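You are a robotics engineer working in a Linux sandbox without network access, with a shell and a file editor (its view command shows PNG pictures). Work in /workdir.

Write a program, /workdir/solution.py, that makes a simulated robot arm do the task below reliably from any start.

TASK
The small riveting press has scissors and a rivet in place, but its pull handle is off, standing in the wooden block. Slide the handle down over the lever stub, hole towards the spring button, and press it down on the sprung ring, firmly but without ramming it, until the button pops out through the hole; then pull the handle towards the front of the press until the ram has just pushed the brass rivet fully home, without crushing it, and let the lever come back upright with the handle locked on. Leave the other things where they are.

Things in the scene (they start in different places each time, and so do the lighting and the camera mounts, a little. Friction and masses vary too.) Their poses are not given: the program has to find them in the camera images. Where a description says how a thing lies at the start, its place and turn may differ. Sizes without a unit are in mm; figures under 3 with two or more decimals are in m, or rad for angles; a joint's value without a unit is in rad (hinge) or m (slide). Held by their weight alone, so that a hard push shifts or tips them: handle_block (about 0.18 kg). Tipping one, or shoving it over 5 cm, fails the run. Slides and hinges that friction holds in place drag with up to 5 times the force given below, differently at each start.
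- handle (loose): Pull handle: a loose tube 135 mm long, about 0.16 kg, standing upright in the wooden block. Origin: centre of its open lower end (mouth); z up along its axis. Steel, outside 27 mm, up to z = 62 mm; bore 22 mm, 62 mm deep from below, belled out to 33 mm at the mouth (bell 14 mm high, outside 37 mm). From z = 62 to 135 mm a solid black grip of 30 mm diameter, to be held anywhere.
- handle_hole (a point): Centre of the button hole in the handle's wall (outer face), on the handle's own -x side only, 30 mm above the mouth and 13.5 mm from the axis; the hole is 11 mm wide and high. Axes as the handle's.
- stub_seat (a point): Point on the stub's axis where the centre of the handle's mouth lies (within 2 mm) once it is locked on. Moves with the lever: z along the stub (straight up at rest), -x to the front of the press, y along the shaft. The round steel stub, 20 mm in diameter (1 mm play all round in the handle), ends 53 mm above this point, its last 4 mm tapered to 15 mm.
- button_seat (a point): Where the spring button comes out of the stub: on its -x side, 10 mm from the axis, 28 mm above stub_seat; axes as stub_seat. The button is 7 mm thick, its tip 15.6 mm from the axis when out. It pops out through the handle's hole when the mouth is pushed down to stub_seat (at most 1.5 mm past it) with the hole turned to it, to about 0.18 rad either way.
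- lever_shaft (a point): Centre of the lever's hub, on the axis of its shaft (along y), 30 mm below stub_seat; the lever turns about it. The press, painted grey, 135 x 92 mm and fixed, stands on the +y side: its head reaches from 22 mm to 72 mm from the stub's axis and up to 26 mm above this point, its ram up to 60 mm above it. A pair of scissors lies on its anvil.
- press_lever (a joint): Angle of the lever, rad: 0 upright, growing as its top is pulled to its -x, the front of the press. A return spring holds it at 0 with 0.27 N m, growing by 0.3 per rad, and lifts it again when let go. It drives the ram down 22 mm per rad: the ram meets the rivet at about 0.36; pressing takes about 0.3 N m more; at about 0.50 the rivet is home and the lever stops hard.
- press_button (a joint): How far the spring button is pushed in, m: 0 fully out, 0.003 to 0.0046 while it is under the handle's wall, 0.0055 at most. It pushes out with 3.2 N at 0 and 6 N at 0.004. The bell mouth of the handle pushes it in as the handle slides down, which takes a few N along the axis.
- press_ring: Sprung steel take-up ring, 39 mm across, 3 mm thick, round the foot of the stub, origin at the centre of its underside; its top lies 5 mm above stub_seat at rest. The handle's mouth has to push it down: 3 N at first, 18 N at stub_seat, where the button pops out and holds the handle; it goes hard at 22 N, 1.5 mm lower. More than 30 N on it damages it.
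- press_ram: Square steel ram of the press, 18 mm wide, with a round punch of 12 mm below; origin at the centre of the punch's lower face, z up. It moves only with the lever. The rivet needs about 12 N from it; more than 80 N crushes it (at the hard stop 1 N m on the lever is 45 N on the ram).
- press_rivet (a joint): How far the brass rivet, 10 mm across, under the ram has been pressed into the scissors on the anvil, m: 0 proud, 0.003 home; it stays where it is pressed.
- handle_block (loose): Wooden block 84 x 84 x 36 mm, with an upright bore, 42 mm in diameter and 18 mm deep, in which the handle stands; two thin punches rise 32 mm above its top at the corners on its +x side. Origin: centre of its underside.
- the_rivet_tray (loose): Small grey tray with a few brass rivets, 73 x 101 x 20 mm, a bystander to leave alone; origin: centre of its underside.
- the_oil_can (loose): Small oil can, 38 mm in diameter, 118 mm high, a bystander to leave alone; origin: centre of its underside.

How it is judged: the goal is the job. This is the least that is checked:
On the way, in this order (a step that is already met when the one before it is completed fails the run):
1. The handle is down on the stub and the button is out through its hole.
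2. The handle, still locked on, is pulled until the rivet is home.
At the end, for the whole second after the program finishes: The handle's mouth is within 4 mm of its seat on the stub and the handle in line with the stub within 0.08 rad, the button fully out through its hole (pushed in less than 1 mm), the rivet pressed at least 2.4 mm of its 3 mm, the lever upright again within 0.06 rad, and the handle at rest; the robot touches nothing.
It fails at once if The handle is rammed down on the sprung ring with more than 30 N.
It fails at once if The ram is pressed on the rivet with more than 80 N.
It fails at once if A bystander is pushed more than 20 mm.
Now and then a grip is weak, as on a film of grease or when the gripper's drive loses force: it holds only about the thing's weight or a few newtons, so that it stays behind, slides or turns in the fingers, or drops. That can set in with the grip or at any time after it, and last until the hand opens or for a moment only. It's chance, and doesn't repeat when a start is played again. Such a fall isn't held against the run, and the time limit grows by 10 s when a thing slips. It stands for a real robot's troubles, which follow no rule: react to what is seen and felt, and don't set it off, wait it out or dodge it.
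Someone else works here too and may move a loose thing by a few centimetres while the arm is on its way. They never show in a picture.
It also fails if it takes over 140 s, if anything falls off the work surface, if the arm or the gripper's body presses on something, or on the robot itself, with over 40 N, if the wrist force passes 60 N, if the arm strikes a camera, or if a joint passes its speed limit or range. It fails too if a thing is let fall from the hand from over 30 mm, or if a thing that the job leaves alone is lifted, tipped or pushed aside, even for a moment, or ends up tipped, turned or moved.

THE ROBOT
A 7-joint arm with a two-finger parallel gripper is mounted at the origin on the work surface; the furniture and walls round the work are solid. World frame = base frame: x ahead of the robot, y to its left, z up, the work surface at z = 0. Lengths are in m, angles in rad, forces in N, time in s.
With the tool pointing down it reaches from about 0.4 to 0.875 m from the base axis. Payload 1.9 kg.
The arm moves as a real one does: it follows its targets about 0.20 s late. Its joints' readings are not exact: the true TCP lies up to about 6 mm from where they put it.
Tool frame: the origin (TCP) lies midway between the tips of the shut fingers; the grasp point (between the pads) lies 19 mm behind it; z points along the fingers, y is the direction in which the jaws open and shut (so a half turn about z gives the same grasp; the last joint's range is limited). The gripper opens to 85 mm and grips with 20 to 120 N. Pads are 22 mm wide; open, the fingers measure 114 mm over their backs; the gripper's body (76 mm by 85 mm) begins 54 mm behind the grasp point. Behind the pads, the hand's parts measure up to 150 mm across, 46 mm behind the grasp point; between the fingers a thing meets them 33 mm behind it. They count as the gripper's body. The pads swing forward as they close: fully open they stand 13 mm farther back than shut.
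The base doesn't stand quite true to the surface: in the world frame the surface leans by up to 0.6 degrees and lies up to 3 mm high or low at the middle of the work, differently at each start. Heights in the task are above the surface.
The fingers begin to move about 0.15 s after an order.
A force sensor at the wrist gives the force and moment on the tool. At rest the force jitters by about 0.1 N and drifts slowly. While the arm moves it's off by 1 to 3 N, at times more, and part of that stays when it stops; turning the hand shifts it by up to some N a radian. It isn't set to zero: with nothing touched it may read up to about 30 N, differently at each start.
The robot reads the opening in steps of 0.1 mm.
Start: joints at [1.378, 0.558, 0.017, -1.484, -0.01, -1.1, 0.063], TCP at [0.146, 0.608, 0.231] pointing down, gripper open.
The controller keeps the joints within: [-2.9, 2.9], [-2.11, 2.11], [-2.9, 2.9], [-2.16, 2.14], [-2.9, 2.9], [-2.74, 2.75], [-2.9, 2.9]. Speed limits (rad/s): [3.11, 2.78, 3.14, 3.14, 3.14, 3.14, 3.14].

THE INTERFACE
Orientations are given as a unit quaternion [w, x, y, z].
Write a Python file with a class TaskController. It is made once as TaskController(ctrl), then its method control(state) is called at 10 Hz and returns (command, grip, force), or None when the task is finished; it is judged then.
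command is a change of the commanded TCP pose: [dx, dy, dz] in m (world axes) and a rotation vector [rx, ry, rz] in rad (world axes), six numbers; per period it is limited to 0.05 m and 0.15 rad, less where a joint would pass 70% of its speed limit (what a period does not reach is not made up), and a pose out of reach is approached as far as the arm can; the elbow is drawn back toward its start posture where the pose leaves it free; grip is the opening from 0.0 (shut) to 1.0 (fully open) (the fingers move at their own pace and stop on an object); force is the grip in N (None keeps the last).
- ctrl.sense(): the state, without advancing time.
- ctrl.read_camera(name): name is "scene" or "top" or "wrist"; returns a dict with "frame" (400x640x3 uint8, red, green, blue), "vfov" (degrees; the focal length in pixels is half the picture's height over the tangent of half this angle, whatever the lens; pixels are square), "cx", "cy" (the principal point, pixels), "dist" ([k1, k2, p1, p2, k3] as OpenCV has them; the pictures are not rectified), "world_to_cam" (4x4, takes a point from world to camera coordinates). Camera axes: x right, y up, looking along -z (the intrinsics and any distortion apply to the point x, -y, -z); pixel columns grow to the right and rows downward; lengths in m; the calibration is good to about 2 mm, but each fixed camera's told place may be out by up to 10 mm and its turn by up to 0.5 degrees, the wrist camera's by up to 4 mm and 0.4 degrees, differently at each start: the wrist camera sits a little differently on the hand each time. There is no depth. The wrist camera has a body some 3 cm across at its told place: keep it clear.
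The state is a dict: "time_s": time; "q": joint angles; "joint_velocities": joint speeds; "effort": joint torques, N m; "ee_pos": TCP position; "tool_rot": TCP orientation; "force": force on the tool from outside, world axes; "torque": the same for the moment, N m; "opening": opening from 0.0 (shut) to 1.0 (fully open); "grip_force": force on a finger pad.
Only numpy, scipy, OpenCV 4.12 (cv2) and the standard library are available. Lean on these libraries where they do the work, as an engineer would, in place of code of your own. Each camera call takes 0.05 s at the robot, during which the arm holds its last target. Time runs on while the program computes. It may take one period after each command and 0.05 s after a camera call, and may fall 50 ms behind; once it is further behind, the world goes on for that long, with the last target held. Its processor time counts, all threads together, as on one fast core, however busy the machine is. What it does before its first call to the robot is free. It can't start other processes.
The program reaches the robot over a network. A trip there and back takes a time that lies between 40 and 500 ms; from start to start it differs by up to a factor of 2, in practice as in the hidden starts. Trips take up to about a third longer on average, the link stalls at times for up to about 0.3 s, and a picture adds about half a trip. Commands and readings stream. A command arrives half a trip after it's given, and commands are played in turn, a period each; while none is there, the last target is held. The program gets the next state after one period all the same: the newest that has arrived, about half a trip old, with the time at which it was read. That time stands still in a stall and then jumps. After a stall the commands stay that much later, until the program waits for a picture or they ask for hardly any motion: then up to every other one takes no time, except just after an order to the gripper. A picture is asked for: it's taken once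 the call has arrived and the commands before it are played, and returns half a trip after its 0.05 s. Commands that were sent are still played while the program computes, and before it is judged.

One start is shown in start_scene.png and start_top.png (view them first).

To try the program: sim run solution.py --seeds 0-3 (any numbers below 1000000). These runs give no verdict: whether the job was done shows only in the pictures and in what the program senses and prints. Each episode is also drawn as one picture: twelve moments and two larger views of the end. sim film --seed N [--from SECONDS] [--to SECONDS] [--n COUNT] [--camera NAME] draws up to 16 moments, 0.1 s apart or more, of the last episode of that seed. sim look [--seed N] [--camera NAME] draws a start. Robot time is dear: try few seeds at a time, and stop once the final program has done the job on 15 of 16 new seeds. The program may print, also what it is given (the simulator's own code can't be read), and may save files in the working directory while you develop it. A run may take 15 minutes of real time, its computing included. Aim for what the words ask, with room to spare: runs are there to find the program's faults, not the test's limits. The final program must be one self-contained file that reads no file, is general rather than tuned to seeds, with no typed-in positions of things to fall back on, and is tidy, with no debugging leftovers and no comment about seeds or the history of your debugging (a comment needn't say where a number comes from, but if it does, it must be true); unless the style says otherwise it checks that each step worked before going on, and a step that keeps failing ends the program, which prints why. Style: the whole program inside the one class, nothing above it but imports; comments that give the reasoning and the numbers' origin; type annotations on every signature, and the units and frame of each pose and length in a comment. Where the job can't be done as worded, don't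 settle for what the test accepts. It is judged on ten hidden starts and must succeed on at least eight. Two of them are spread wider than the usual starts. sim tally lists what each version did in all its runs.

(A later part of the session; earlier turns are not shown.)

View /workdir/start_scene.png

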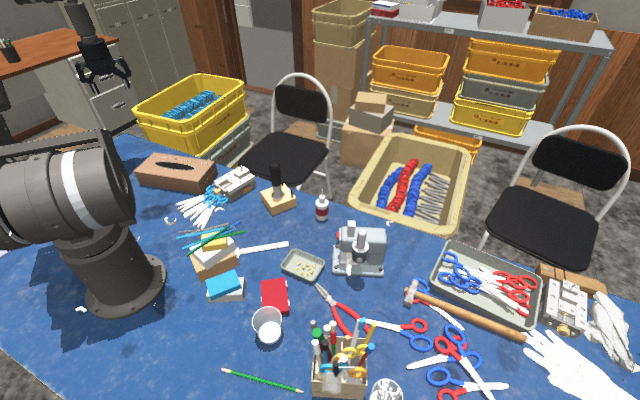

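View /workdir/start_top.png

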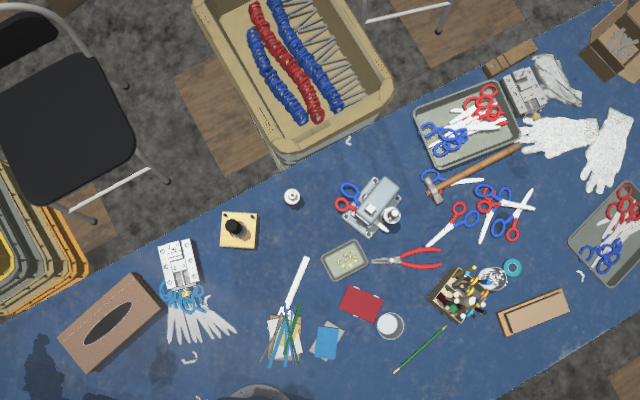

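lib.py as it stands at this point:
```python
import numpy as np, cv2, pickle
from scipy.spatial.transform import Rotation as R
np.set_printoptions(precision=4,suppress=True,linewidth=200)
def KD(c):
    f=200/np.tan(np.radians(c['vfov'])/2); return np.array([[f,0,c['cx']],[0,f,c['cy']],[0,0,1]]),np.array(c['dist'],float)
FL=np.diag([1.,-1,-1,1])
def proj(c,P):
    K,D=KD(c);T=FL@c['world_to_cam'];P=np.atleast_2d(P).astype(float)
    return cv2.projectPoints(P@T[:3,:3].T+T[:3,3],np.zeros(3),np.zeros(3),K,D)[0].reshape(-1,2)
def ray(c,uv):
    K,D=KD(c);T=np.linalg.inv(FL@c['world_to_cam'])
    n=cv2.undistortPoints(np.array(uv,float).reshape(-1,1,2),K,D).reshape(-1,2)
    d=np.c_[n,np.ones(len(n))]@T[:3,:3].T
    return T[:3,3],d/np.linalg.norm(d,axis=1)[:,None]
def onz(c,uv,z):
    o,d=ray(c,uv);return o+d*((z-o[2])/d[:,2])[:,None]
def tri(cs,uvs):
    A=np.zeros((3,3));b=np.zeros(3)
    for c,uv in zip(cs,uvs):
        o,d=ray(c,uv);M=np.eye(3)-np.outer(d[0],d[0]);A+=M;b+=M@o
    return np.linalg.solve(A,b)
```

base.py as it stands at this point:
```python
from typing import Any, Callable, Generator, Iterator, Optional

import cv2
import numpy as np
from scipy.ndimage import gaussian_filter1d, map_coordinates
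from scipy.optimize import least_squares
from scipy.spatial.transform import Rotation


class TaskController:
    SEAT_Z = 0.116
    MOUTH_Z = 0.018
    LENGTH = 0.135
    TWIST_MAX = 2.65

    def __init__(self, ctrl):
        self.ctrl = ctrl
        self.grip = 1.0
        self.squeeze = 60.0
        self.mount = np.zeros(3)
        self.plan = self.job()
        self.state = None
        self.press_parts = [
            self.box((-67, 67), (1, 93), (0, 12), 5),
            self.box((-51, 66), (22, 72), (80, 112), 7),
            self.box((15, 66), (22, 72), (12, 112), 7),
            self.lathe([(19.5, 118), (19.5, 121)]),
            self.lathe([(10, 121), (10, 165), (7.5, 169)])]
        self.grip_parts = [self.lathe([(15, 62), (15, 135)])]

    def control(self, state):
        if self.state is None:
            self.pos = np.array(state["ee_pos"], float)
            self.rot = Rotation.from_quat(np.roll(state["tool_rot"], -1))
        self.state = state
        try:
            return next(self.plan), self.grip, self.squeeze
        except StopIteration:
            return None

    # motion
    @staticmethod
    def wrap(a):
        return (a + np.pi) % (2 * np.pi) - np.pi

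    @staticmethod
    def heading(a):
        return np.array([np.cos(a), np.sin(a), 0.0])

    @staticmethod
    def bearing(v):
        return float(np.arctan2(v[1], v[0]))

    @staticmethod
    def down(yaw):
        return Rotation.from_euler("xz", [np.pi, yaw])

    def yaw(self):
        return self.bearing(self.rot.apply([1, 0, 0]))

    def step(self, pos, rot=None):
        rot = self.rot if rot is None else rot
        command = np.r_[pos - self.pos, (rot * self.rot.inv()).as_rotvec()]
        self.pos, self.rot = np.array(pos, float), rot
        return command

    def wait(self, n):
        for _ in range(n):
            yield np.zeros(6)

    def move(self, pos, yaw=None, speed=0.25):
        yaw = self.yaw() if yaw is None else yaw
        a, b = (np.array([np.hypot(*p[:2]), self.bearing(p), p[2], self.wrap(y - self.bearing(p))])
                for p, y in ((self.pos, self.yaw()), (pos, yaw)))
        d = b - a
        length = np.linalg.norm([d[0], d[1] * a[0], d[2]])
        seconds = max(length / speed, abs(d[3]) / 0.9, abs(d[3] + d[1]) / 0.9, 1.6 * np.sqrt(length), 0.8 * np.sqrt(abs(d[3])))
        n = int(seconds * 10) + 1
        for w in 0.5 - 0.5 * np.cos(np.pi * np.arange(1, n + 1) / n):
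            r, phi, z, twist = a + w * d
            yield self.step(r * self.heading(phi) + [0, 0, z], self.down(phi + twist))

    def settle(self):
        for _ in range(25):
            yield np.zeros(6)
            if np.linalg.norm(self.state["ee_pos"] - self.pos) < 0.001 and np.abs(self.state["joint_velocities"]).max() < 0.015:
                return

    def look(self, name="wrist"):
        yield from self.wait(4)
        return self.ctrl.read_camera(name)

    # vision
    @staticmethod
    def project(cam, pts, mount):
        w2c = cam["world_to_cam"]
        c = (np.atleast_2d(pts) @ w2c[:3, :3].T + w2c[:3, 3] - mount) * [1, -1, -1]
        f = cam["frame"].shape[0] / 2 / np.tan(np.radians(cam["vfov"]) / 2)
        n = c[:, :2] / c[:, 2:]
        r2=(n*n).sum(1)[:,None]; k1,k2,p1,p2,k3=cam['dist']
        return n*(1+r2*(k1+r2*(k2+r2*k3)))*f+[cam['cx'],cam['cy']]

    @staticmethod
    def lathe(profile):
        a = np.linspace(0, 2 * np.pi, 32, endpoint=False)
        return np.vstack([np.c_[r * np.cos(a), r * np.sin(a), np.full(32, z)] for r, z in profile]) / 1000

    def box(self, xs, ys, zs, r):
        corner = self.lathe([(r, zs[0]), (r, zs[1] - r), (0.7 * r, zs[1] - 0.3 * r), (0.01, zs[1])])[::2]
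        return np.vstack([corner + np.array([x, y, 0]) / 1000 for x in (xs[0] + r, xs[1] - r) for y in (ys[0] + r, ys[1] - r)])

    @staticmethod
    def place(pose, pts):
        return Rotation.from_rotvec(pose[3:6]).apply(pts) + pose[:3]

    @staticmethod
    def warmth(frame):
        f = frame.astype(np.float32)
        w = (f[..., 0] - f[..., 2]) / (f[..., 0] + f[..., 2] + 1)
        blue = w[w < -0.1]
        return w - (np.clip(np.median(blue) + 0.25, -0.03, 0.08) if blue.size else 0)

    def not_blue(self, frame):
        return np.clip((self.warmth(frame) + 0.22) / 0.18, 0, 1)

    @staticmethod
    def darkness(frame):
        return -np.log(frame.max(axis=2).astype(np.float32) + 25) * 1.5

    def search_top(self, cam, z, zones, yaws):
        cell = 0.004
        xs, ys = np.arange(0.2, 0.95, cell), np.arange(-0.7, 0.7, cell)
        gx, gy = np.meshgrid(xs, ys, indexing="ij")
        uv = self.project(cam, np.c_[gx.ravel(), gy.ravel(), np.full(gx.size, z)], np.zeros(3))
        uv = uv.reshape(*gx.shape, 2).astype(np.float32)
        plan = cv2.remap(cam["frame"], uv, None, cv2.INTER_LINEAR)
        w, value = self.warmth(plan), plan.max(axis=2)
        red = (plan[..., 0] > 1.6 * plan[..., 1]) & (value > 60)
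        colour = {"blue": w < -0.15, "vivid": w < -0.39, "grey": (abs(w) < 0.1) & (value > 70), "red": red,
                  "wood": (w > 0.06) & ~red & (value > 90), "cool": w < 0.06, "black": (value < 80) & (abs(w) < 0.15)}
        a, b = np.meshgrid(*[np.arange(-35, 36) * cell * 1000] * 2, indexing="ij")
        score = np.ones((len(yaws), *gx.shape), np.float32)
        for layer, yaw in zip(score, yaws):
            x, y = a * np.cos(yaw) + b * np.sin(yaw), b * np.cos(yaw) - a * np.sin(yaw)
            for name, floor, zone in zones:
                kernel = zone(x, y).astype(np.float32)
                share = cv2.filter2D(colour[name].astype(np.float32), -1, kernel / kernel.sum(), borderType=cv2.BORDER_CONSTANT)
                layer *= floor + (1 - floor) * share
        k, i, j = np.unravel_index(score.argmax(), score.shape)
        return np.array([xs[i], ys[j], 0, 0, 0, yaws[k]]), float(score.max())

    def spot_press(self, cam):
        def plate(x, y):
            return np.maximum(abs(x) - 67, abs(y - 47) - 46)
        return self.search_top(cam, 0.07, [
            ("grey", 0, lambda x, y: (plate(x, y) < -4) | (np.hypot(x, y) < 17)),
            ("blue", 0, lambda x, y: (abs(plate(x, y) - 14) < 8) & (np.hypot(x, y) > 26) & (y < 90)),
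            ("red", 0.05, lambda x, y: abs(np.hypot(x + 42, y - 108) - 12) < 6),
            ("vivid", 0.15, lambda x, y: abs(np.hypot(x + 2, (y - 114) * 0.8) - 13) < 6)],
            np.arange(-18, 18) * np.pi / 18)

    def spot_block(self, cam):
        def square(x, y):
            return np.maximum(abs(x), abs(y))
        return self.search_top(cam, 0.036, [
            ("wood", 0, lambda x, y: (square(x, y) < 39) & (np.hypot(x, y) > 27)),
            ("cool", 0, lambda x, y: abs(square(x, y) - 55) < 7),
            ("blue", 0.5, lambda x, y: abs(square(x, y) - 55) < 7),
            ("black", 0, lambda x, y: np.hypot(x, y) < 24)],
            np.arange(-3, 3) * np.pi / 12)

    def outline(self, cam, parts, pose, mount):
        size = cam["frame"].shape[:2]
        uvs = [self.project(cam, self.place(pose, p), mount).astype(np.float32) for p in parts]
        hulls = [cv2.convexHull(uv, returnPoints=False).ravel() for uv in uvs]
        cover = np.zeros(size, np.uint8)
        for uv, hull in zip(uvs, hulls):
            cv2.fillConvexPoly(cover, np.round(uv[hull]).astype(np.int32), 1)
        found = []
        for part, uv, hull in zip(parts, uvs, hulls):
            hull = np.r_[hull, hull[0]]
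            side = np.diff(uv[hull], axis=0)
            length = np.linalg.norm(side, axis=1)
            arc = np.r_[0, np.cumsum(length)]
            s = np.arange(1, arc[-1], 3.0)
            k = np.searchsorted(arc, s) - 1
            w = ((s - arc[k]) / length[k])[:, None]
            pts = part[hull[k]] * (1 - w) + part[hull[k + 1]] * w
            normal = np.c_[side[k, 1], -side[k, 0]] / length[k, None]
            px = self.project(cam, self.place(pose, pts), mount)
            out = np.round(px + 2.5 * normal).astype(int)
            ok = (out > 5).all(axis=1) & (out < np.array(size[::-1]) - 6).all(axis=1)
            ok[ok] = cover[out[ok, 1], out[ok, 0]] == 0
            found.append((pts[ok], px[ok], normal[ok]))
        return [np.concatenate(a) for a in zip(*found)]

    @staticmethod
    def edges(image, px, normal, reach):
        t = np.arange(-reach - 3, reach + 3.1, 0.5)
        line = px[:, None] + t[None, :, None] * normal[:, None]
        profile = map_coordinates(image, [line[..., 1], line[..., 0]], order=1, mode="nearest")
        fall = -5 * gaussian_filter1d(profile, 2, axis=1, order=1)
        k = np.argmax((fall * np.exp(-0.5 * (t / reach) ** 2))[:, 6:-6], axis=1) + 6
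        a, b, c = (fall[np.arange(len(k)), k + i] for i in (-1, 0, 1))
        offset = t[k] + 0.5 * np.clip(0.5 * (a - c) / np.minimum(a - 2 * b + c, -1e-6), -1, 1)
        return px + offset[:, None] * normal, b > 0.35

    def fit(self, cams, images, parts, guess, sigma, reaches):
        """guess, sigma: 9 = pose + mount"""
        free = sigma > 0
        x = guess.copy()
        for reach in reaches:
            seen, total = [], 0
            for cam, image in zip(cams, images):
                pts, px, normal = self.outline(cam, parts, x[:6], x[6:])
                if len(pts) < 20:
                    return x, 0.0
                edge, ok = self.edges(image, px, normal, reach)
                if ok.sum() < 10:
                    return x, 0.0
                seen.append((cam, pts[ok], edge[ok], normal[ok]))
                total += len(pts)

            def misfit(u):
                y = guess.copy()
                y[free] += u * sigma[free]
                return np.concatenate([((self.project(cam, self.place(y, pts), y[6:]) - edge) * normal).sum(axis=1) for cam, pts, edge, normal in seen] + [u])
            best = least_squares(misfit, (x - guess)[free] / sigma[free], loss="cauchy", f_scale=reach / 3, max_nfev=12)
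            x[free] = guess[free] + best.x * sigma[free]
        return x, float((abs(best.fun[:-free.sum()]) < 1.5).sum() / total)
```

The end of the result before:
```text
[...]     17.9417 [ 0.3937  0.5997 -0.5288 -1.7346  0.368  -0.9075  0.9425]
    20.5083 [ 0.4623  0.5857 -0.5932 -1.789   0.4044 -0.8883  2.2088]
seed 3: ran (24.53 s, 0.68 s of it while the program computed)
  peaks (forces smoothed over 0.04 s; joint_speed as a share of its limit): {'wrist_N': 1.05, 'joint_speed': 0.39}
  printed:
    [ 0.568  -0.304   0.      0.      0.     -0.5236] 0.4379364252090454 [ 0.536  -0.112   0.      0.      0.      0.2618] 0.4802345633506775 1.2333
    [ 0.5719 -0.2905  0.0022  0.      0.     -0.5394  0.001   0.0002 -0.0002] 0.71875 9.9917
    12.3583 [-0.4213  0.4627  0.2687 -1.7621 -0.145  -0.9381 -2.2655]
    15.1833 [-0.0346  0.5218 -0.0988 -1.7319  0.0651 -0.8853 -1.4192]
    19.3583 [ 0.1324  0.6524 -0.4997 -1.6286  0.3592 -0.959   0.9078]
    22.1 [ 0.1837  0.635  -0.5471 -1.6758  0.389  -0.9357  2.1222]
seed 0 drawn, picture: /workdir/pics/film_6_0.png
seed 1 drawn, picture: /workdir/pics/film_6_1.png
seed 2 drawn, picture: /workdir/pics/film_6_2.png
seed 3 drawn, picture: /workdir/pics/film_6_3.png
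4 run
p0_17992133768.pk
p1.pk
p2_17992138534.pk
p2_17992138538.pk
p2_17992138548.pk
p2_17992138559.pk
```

```bash
cd /workdir; cat > g5.py <<'E'
from lib import *
import glob,base,time
class T(base.TaskController):
    def job(s): yield
v=T(None);rows=[]
for f in sorted(glob.glob('d/p2*')):
    P,press,block,x=pickle.load(open(f,'rb'));row=[];print(f,x)
    for c in P[3:]:
        g=np.r_[block[:2],.018+x[2],0,0,0,x[6:]]
        h,q=v.fit([c],[v.darkness(c['frame'])],v.grip_parts,g,np.array([.02,.02,.004,0,0,0,0,0,0]),(40,25,12,6,3,3));print(h[:3],q)
        u=v.project(c,v.place(h,[0,0,.05]),h[6:])[0].astype(int)
        im=c['frame'][...,::-1].copy()
        for p in v.outline(c,v.grip_parts,h[:6],h[6:])[1][::2]: im[int(round(p[1])),int(round(p[0]))]=(0,255,255)
        im=cv2.resize(cv2.getRectSubPix(im,(150,130),(float(u[0]),float(u[1]))),None,fx=3,fy=3,interpolation=cv2.INTER_CUBIC)
        A,Z=np.meshgrid(np.linspace(-np.pi,np.pi,450),np.linspace(.05,.01,110))
        m=v.project(c,v.place(h,np.c_[.0135*np.cos(A+np.pi).ravel(),.0135*np.sin(A+np.pi).ravel(),Z.ravel()]),h[6:]).reshape(*A.shape,2).astype(np.float32)
        un=cv2.remap(c['frame'][...,::-1].copy(),m,None,cv2.INTER_LINEAR);o=np.linalg.inv(c['world_to_cam'])[:3,3]-h[:3]
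        un[np.cos(A+np.pi-np.arctan2(o[1],o[0]))<.15]=0
        row.append(np.vstack([im,un]))
    rows.append(np.hstack(row))
cv2.imwrite('m.png',np.vstack(rows))
E
python3 g5.py
```

View /workdir/m.png

```text
d/p2_17992138534.pk [ 0.5129 -0.1965  0.0046  0.      0.     -0.8439  0.0003  0.0029 -0.0001]
[0.4355 0.0664 0.009 ] 1.0
[0.4304 0.0639 0.0078] 0.8469387755102041
[0.4299 0.0747 0.0061] 0.9578947368421052
[0.4355 0.0714 0.0083] 0.9247311827956989
d/p2_17992138538.pk [ 0.6261 -0.3144  0.0003  0.      0.     -0.4239  0.0037  0.0025  0.0001]
[ 0.5317 -0.1169  0.0042] 0.9578947368421052
[ 0.526  -0.1176  0.0014] 0.8602150537634409
[ 0.5307 -0.1084  0.0023] 0.8777777777777778
[ 0.5336 -0.1128  0.0044] 1.0
d/p2_17992138548.pk [ 0.5719 -0.2905  0.0022  0.      0.     -0.5394  0.001   0.0002 -0.0002]
[ 0.5341 -0.1024  0.0033] 1.0
[ 0.5284 -0.1021  0.0029] 1.0
[ 0.5325 -0.0919  0.0006] 0.8924731182795699
[ 0.5374 -0.0973  0.001 ] 0.9560439560439561
d/p2_17992138559.pk [ 0.5298 -0.2164 -0.0001  0.      0.     -0.8176 -0.0006  0.0032  0.0002]
[0.492  0.0038 0.0036] 1.0
[0.486  0.0036 0.0027] 0.9894736842105263
[0.4891 0.0146 0.0003] 0.967391304347826
[0.4944 0.0092 0.0024] 0.9222222222222223
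```

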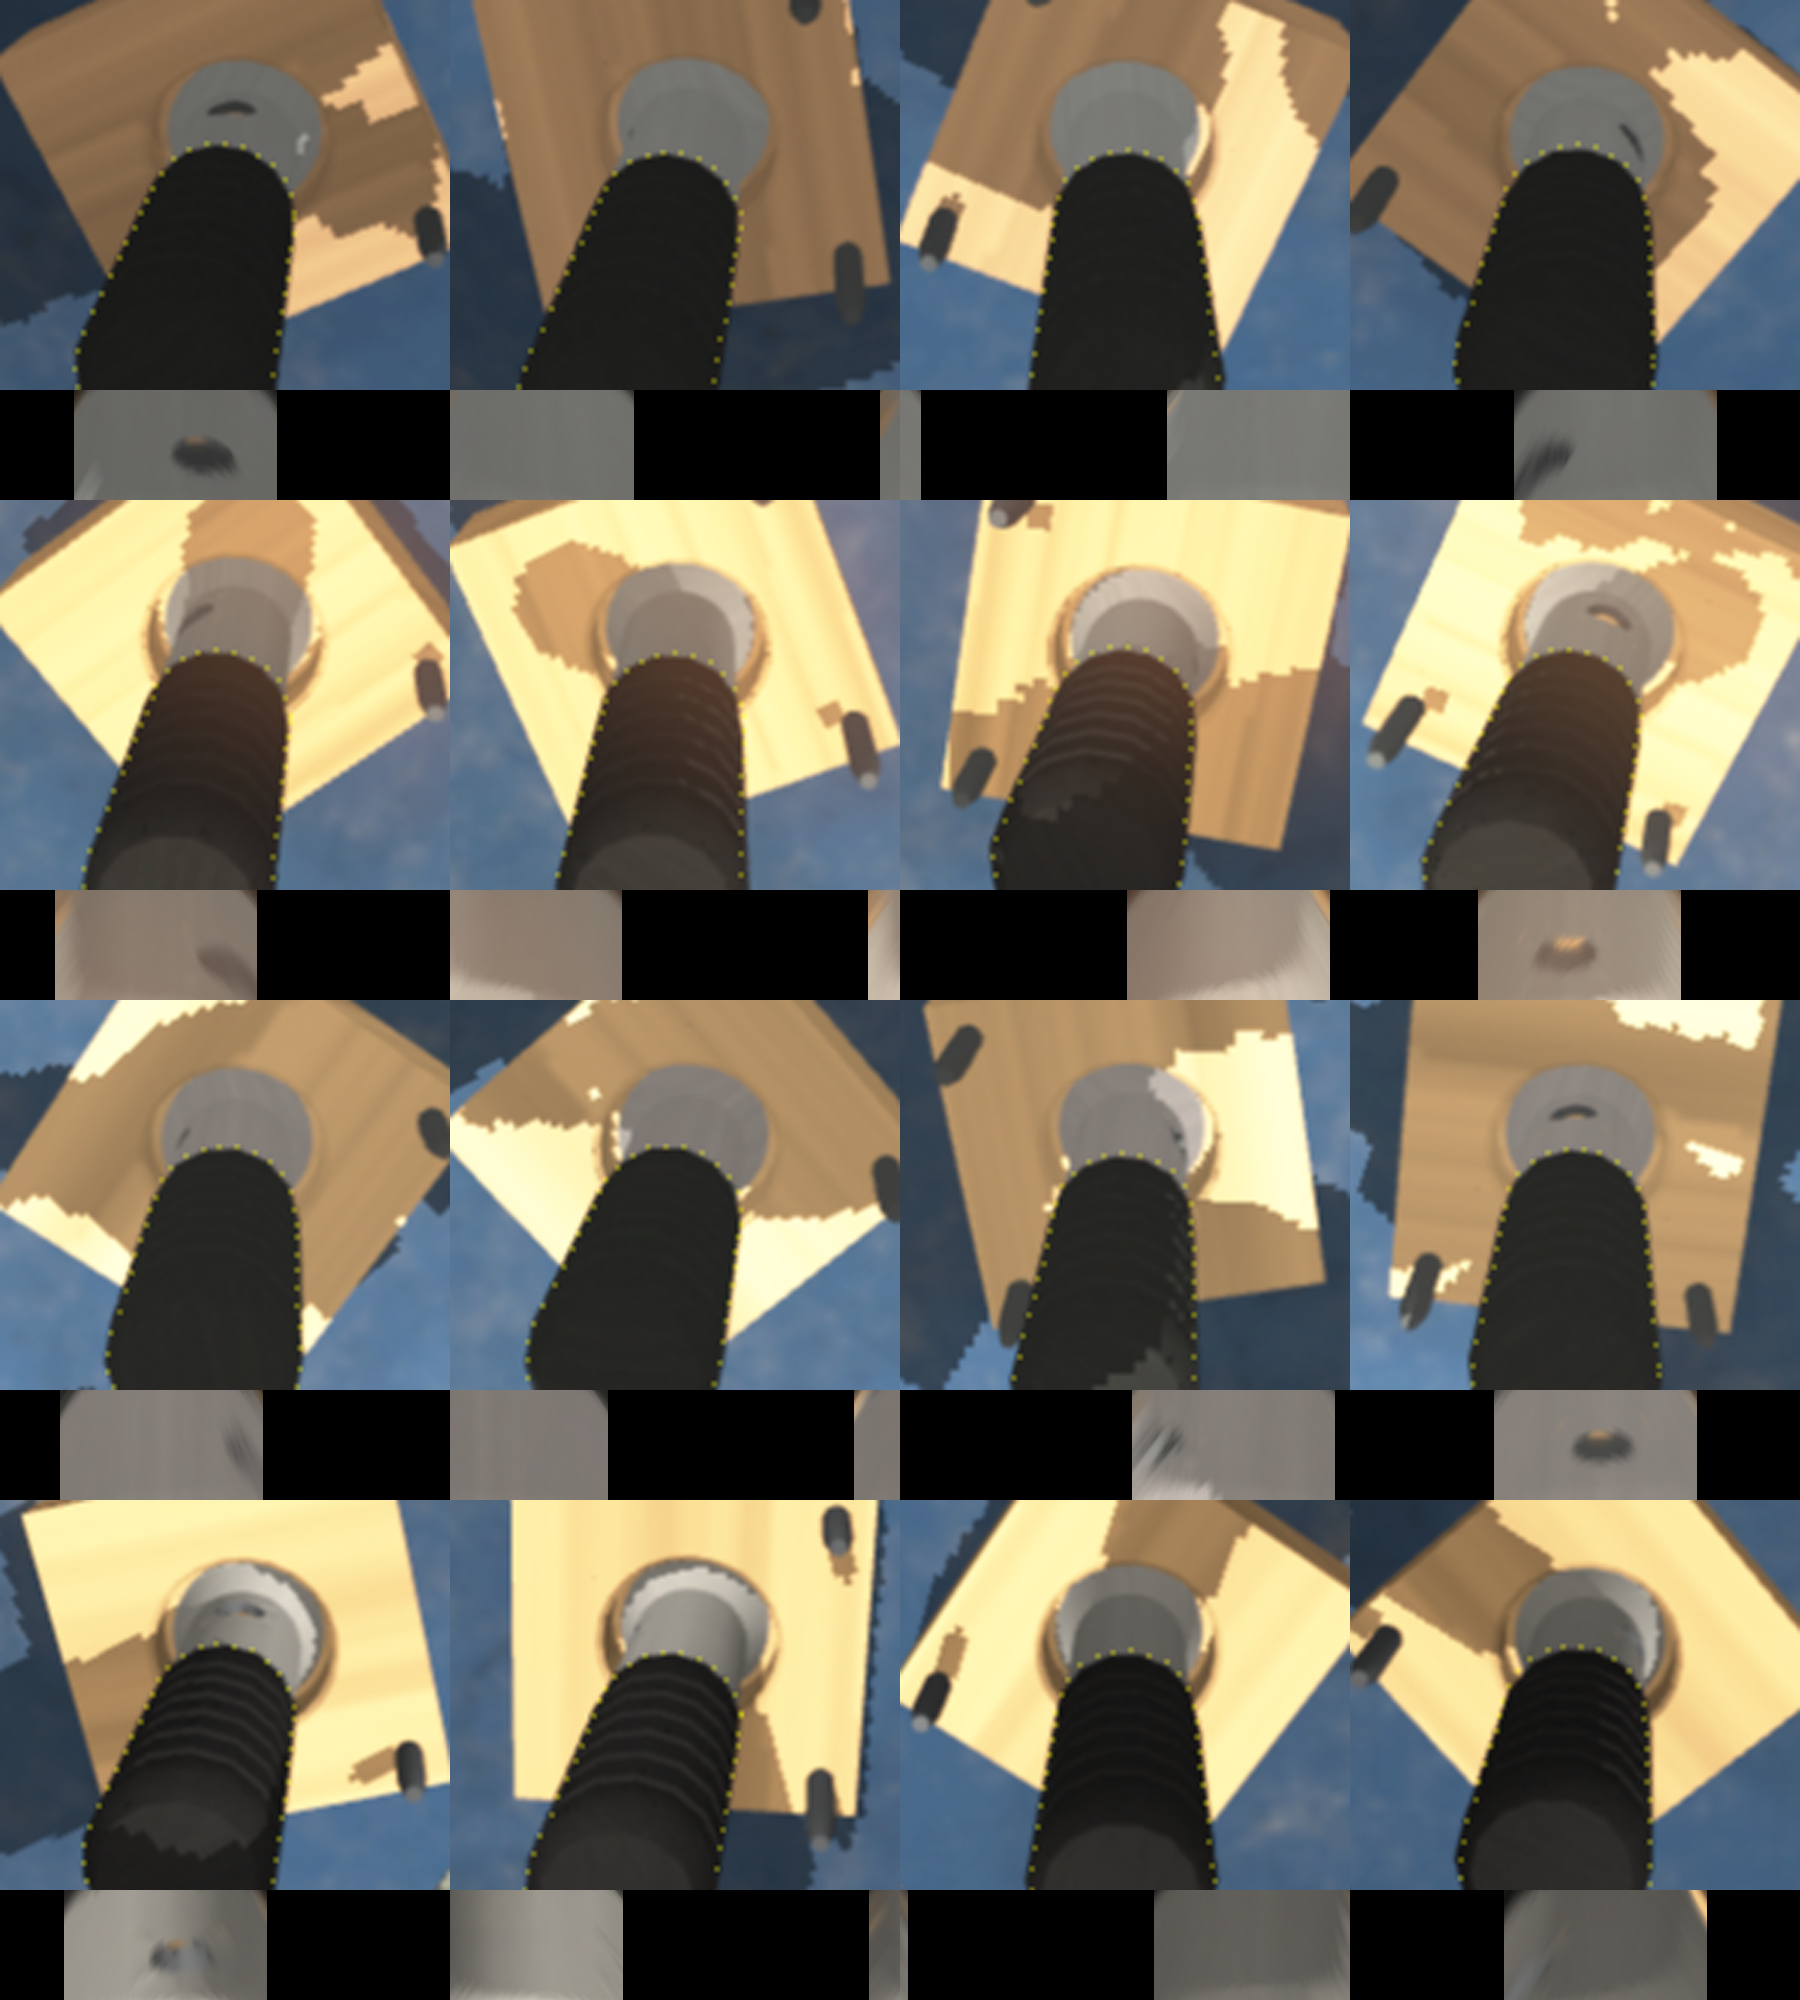

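```bash
cd /workdir; cat > g6.py <<'E'
from lib import *
import glob,base,time
class T(base.TaskController):
    def job(s): yield
v=T(None);rows=[]
D=[pickle.load(open(f,'rb')) for f in sorted(glob.glob('d/p2*'))]
for prof in ([(15,62),(15,135)],[(14.5,62),(14.5,135)],[(14,62),(14,135)],[(14.5,62),(14.5,133),(13,135)],[(14.2,62),(14.7,133),(13,135)]):
  print(prof)
  for P,press,block,x in D:
    cs=P[3:]
    h,q=v.fit(cs,[v.darkness(c['frame']) for c in cs],[v.lathe(prof)],np.r_[block[:2],.018,0,0,0,x[6:]],np.array([.02,.02,.01,.02,.02,0,.0001,.0001,0.0001]),(40,25,12,6,3,3));print(h,q,x[2])
P,press,block,x=D[1];c=P[3]
cv2.imwrite('m.png',np.vstack([np.hstack([cv2.resize(np.clip(c['frame'][130:400,200:440,::-1]*2.,0,255),None,fx=3,fy=3) for c in (D[k][0][3],D[k][0][4],D[k][0][6])]) for k in (1,3)]))
E
python3 g6.py
```

View /workdir/m.png

```text
[(15, 62), (15, 135)]
[ 0.4311  0.0695  0.006   0.0057  0.0042  0.      0.0011  0.0083 -0.0001] 0.9394736842105263 0.00455524861701469
[ 0.5283 -0.113   0.0014  0.0031  0.0127  0.      0.0049  0.0074  0.0001] 0.9544235924932976 0.0003367074103125534
[ 0.5322 -0.0975  0.0007  0.0064 -0.0059  0.      0.0022  0.0056 -0.0002] 0.9590163934426229 0.0022319410100516855
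[0.4884 0.0091 0.0004 0.0109 0.0044 0.     0.0014 0.0089 0.0002] 0.986449864498645 -9.086318646017014e-05
[(14.5, 62), (14.5, 135)]
[ 0.432   0.0695  0.0142  0.0046  0.0027  0.      0.0004  0.004  -0.0001] 0.7760416666666666 0.00455524861701469
[ 0.5283 -0.1124  0.0107  0.0041  0.0123  0.      0.0039  0.0026  0.0002] 0.8148148148148148 0.0003367074103125534
[ 0.5325 -0.0981  0.0092  0.0063 -0.0068  0.      0.0014  0.0013 -0.0002] 0.8108108108108109 0.0022319410100516855
[0.489  0.009  0.0067 0.0103 0.0031 0.     0.0009 0.0059 0.0002] 0.8726287262872628 -9.086318646017014e-05
[(14, 62), (14, 135)]
[ 0.4323  0.0697  0.0171  0.0054  0.0016  0.      0.0003  0.0028 -0.0002] 0.6989528795811518 0.00455524861701469
[ 0.5283 -0.112   0.0173  0.0052  0.0124  0.      0.0033 -0.0007  0.0001] 0.800524934383202 0.0003367074103125534
[ 0.5326 -0.0986  0.0164  0.0054 -0.0061  0.      0.0007 -0.0022 -0.0002] 0.7855227882037533 0.0022319410100516855
[0.4895 0.0091 0.0123 0.0103 0.0026 0.     0.0004 0.0032 0.0002] 0.7412398921832885 -9.086318646017014e-05
[(14.5, 62), (14.5, 133), (13, 135)]
[ 0.4318  0.0695  0.0148  0.0053  0.0037  0.      0.0005  0.0048 -0.0001] 0.9052631578947369 0.00455524861701469
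[ 0.5283 -0.1127  0.0104  0.0029  0.0125  0.      0.0042  0.004   0.0001] 0.9411764705882353 0.0003367074103125534
[ 0.5324 -0.098   0.0097  0.0063 -0.0062  0.      0.0015  0.0022 -0.0002] 0.9426229508196722 0.0022319410100516855
[0.4889 0.0091 0.0092 0.0108 0.0042 0.     0.0008 0.0055 0.0002] 0.975609756097561 -9.086318646017014e-05
[(14.2, 62), (14.7, 133), (13, 135)]
[ 0.4318  0.0695  0.015   0.0054  0.0041  0.      0.0004  0.0044 -0.0001] 0.9131578947368421 0.00455524861701469
[ 0.5283 -0.1126  0.0107  0.0033  0.0132  0.      0.0041  0.0035  0.0001] 0.9625668449197861 0.0003367074103125534
[ 0.5325 -0.0979  0.0102  0.0076 -0.0072  0.      0.0014  0.0017 -0.0002] 0.9316939890710383 0.0022319410100516855
[0.4891 0.0091 0.0094 0.0104 0.0035 0.     0.0008 0.0051 0.0002] 0.997289972899729 -9.086318646017014e-05
[ WARN:0@2.615] global loadsave.cpp:1063 imwrite_ Unsupported depth image for selected encoder is fallbacked to CV_8U.
```

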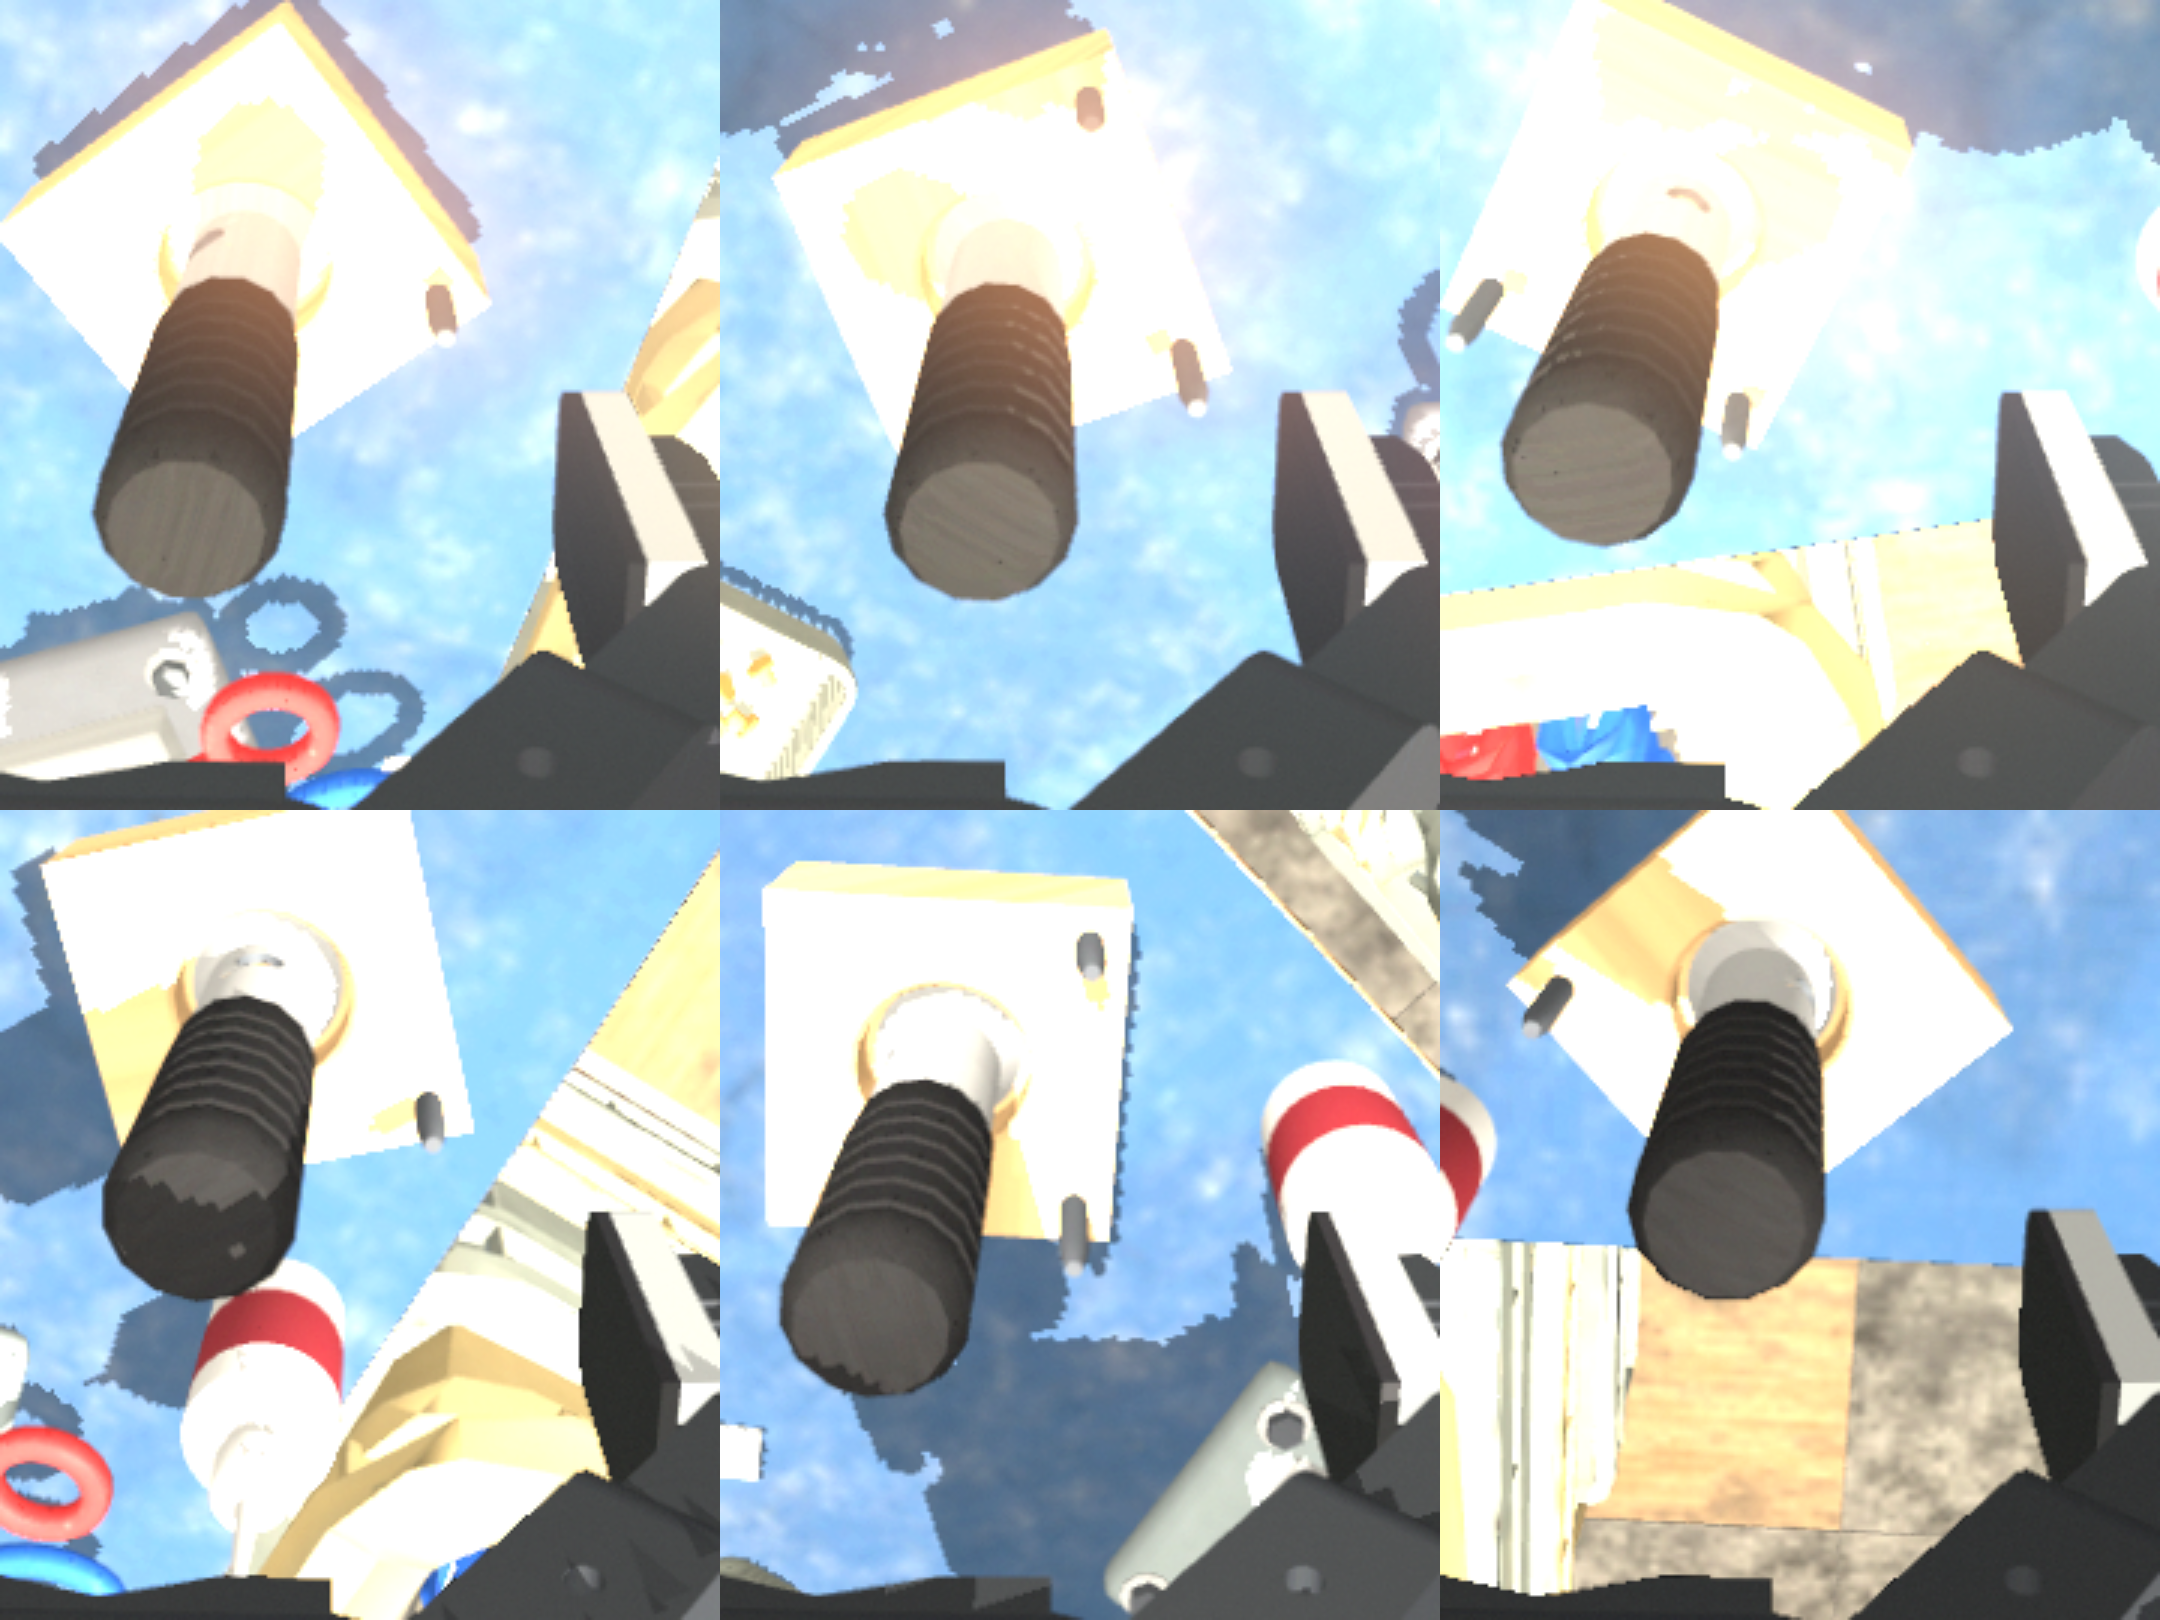

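```bash
cd /workdir; python3 - <<'E'
s=open('base.py').read()
i=s.index("            def misfit(u):")
s=s[:i]+'''            def misfit(u):
                y = guess.copy()
                y[free] += u * sigma[free]
                return np.concatenate([((self.project(cam, self.place(y, pts), y[6:]) - edge) * normal).sum(axis=1) for cam, pts, edge, normal in seen])
            u = (x - guess)[free] / sigma[free]
            for _ in range(2):
                weight = 0.3 / np.sqrt(1 + (3 * misfit(u) / reach) ** 2)
                u = least_squares(lambda v: np.r_[misfit(v) * weight, v], u, method="lm", ftol=1e-3).x
            x[free] = guess[free] + u * sigma[free]
        return x, float((abs(misfit(u)) < 1.5).sum() / total)
'''
s=s.replace("return -np.log(frame.max(axis=2).astype(np.float32) + 25) * 1.5","return -2.5 * np.log(frame.max(axis=2).astype(np.float32) + 80)")
open('base.py','w').write(s)
E
cat > g7.py <<'E'
from lib import *
import glob,base,time
from scipy.spatial import cKDTree
class T(base.TaskController):
    def job(s): yield
v=T(None)
D=[pickle.load(open(f,'rb')) for f in sorted(glob.glob('d/p2*'))]
def shapes(g):
    s,bx0,bx1,by0,by1,hx0,hx1,rr,r1,r2,r3,hy0,hy1,sr=g
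    return [v.box((bx0,bx1),(by0,by1),(0,12),6),v.box((hx0,hx1),(hy0,hy1),(s-36,s-4),7),v.box((15,hx1),(hy0,hy1),(12,s-4),7),v.lathe([(rr,s+2),(rr,s+5)]),v.lathe([(sr,s+5),(sr,s+49),(7.5,s+53)])],[v.lathe([(r1,62),(r2,129),(r3,135)])]
g=np.array([116,-67,67,1,93,-51,66,19.5,14.5,14.5,12.5,22,72,10.]);g00=g.copy()
X0=np.array([np.r_[x[[0,1,2,5]],x[6:],0,0,.016,0,0] for P,pr,b,x in D])
for k,(P,pr,b,x) in enumerate(D):
    cs=P[3:];h,q=v.fit(cs,[v.darkness(c['frame']) for c in cs],shapes(g)[1],np.r_[b[:2],.018,0,0,0,x[6:]],np.array([.02,.02,.01,.02,.02,0,0,0,0]),(40,25,12,6,3,3));X0[k,7:]=h[:5]
p1=pickle.load(open('d/p1.pk','rb'))[1]
def poses(y): return np.r_[y[:3],0,0,y[3]],np.r_[y[7:12],0]
for reach in (6,4,3,3):
    S0=shapes(g);obs=[]
    for k,(P,*_) in enumerate(D):
        for j,c in enumerate(P[1:]):
            o=int(j>=2);im=v.darkness(c['frame']) if o else v.not_blue(c['frame'])
            X,px,n=v.outline(c,S0[o],poses(X0[k])[o],X0[k,4:7]);e,ok=v.edges(im,px,n,reach)
            obs.append((k,o,c,X[ok],e[ok],n[ok],cKDTree(np.vstack(S0[o])).query(X[ok])[1]))
    def res(z):
        S=shapes(z[:14]);Y=z[14:].reshape(4,-1);d=[np.vstack(S[o])-np.vstack(S0[o]) for o in (0,1)]
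        return np.concatenate([((v.project(c,v.place(poses(Y[k])[o],X+d[o][i]),Y[k,4:7])-e)*n).sum(1) for k,o,c,X,e,n,i in obs])
    z=np.r_[g,X0.ravel()];w=.3/np.sqrt(1+(3*res(z)/reach)**2)
    def full(z):
        Y=z[14:].reshape(4,-1);return np.r_[res(z)*w,(z[:14]-g00)/2,Y[:,4:7].ravel()/.002,(Y[:,9]-.018-Y[:,2])/.002,Y[:,2]/.004,Y[:,10:].ravel()/.01]
    z=least_squares(full,z,method='lm',x_scale='jac').x if (least_squares:=base.least_squares) else 0
    g=z[:14];X0=z[14:].reshape(4,-1);print(g,np.median(abs(res(z))))
print(X0)
E
python3 g7.py
```

```text
[114.605  -67.1629  69.0862   1.3063  94.5212 -51.8314  66.9885  20.2658  14.4208  14.784   11.9913  22.5737  73.1809  10.6853] 0.46704143814366744
[114.7035 -67.0773  69.1744   1.3158  94.4824 -51.7777  66.8768  20.2506  14.3842  14.8054  11.4842  22.63    73.0376  10.6164] 0.41870982693556674
[114.9752 -67.0873  69.1053   1.3292  94.4293 -51.7273  66.7505  20.1651  14.3666  14.8011  11.1908  22.6611  72.9237  10.5042] 0.4075925538579501
[115.1074 -67.097   69.0782   1.3349  94.412  -51.7137  66.6957  20.1304  14.3607  14.8012  10.9348  22.6855  72.879   10.4554] 0.4060702841784892
[[ 0.5128 -0.1962  0.0028 -0.848   0.0004  0.0032  0.0002  0.4319  0.0695  0.021   0.0042  0.0045]
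 [ 0.6259 -0.3144 -0.0009 -0.4274  0.0039  0.0026  0.001   0.5285 -0.1126  0.0165  0.0034  0.0111]
 [ 0.572  -0.2903 -0.0002 -0.5421  0.0013  0.0006  0.0002  0.5321 -0.0983  0.0163  0.0048 -0.0034]
 [ 0.5299 -0.2167 -0.0017 -0.8196  0.0002  0.0034  0.0015  0.4893  0.0087  0.017   0.0078  0.0031]]
```

```bash
cd /workdir; python3 - <<'E'
s=open('base.py').read()
i=s.index("        self.press_parts");j=s.index("    def control")
s=s[:i]+'''        self.press_parts = [
            self.box((-67, 69), (0.6, 93.7), (0, 12), 6),
            self.box((-51.7, 66.7), (22, 72.2), (79, 111), 7),
            self.box((15, 66.7), (22, 72.2), (12, 111), 7),
            self.lathe([(19.5, 117), (19.5, 120)]),
            self.lathe([(10, 120), (10, 164), (7.5, 168)])]
        self.grip_parts = [self.lathe([(14.4, 62), (14.8, 129), (11, 135)])]

'''+s[j:]
s=s.replace("SEAT_Z = 0.116","SEAT_Z = 0.115")
s+='''
    def find_hole(self, cam, pose):
        eye = np.linalg.inv(cam["world_to_cam"])[:3, 3] - pose[:3]
        step = 0.02
        az = self.bearing(eye) + np.arange(-62, 63) * step
        z = np.arange(17, 46)
        a, h = np.meshgrid(az, z / 1000)
        wall = np.c_[0.0135 * np.cos(a.ravel()), 0.0135 * np.sin(a.ravel()), h.ravel()]
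        uv = self.project(cam, self.place(pose, wall), self.mount).reshape(*a.shape, 2).astype(np.float32)
        flat = np.log(cv2.remap(cam["frame"].astype(np.float32), uv, None, cv2.INTER_LINEAR) + 10)
        above, below = np.median(flat[z >= 39], axis=0), np.median(flat[z <= 21], axis=0)
        band = flat[(z >= 24) & (z <= 35)]
        odd = np.linalg.norm(band - np.clip(band, np.minimum(above, below), np.maximum(above, below)), axis=2)
        odd = np.sort(odd, axis=0)[-5:].mean(axis=0)
        self.dbg=(flat,odd)
        mark = np.tanh(odd / max(0.08, 0.4 * odd[15:-15].max()))
        t = abs(np.arange(-32, 33) * step)
        kernel = np.where(t < 0.42, 1.0, -1.0)
        score = np.correlate(np.pad(mark, 32), kernel, "valid") / (t < 0.42).sum()
        k = 17 + int(gaussian_filter1d(score, 2)[17:-17].argmax())
        return float(self.wrap(az[k])), float(score[k]), float(az[k] - az[62]), float(np.median(odd[max(k-20,0):k+21]))
'''
open('base.py','w').write(s)
E
cat > g8.py <<'E'
from lib import *
import glob,base,time
class T(base.TaskController):
    def job(s): yield
v=T(None);rows=[]
for f in sorted(glob.glob('d/p2*')):
    P,press,block,x=pickle.load(open(f,'rb'));row=[];cams=P[1:3];t=time.process_time()
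    x,q=v.fit(cams,[v.not_blue(c['frame']) for c in cams],v.press_parts,np.r_[press,0,0,0],np.array([.02,.02,.006,0,0,.2,.003,.003,.002]),(40,25,12,6,3,3));print(x,q,time.process_time()-t);v.mount=x[6:]
    for c in P[3:]:
        g=np.r_[block[:2],.018+x[2],0,0,0,x[6:]]
        h,q=v.fit([c],[v.darkness(c['frame'])],v.grip_parts,g,np.array([.02,.02,.003,.01,.01,0,0,0,0]),(40,25,12,6,3,3));print(h[:5],round(q,2),np.array(v.find_hole(c,h)))
        fl,odd=v.dbg;im=np.zeros((100,375,3),np.uint8)
        cv2.polylines(im,[np.c_[np.arange(125)*3,99-odd*100].astype(np.int32)],False,(255,255,255))
        row.append(np.vstack([cv2.resize(np.exp(fl[::-1,:,::-1])-10,(375,116)).astype(np.uint8),im]))
    rows.append(np.hstack(row))
cv2.imwrite('m.png',np.vstack(rows))
E
python3 g8.py
```

View /workdir/m.png

```text
[ 0.5131 -0.1962  0.0034  0.      0.     -0.8433  0.0006  0.0032  0.    ] 0.803088803088803 0.06203636800000001
[ 0.4321  0.0691  0.0216 -0.0021  0.0016] 1.0 [2.8075 0.9046 0.36   0.9476]
[0.4322 0.0692 0.0212 0.0008 0.0074] 1.0 [ 0.3358  0.1019 -0.8     0.01  ]
[0.432  0.07   0.0201 0.0045 0.0003] 0.99 [-1.9966  0.1021 -0.86    0.0099]
[ 0.4322  0.0699  0.0208  0.0037 -0.001 ] 1.0 [ 2.8408  0.7432 -0.88    0.589 ]
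[ 0.626  -0.3142 -0.0004  0.      0.     -0.4228  0.0038  0.0027  0.0004] 0.8468992248062015 0.057973775000000005
[ 0.5284 -0.1127  0.0176 -0.0038  0.0043] 0.98 [3.0326 0.8609 0.86   0.3375]
[ 0.5289 -0.1125  0.0163  0.0019  0.0082] 1.0 [1.8813 0.0115 0.9    0.001 ]
[ 0.5293 -0.1128  0.0165  0.0042  0.0056] 1.0 [-2.577   0.0511 -0.9     0.0004]
[ 0.5287 -0.1127  0.0174  0.0019  0.0008] 1.0 [ 3.0448  0.8821 -0.16    0.3942]
[ 0.5724 -0.29    0.0002  0.      0.     -0.5379  0.0013  0.0006  0.0001] 0.740506329113924 0.05891384600000005
[ 0.5318 -0.0988  0.0169 -0.0015 -0.0035] 1.0 [-3.1179  0.4767  0.9     0.1329]
[ 0.5318 -0.0986  0.0168  0.0005  0.003 ] 1.0 [-0.0819  0.0878 -0.86    0.0086]
[ 0.5321 -0.0984  0.0162  0.0048 -0.0032] 1.0 [-2.5172  0.4753 -0.9     0.1655]
[ 0.5322 -0.0984  0.0161  0.0027 -0.0039] 1.0 [-2.7447  0.8903  0.1     0.8727]
[ 0.5301 -0.2162 -0.0014  0.      0.     -0.8155 -0.0005  0.0035  0.0006] 0.7965451055662188 0.06006773599999993
[ 0.4891  0.0072  0.0164  0.0027 -0.0007] 1.0 [2.5174 0.5812 0.2    0.2475]
[0.4886 0.0085 0.0165 0.0011 0.0038] 1.0 [ 0.113   0.2661 -0.88    0.0185]
[0.4902 0.0093 0.0151 0.0033 0.0029] 1.0 [-2.2068  0.1313 -0.9     0.0042]
[0.4901 0.0082 0.0159 0.0072 0.0011] 1.0 [ 2.7129  0.7456 -0.86    0.0891]
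```

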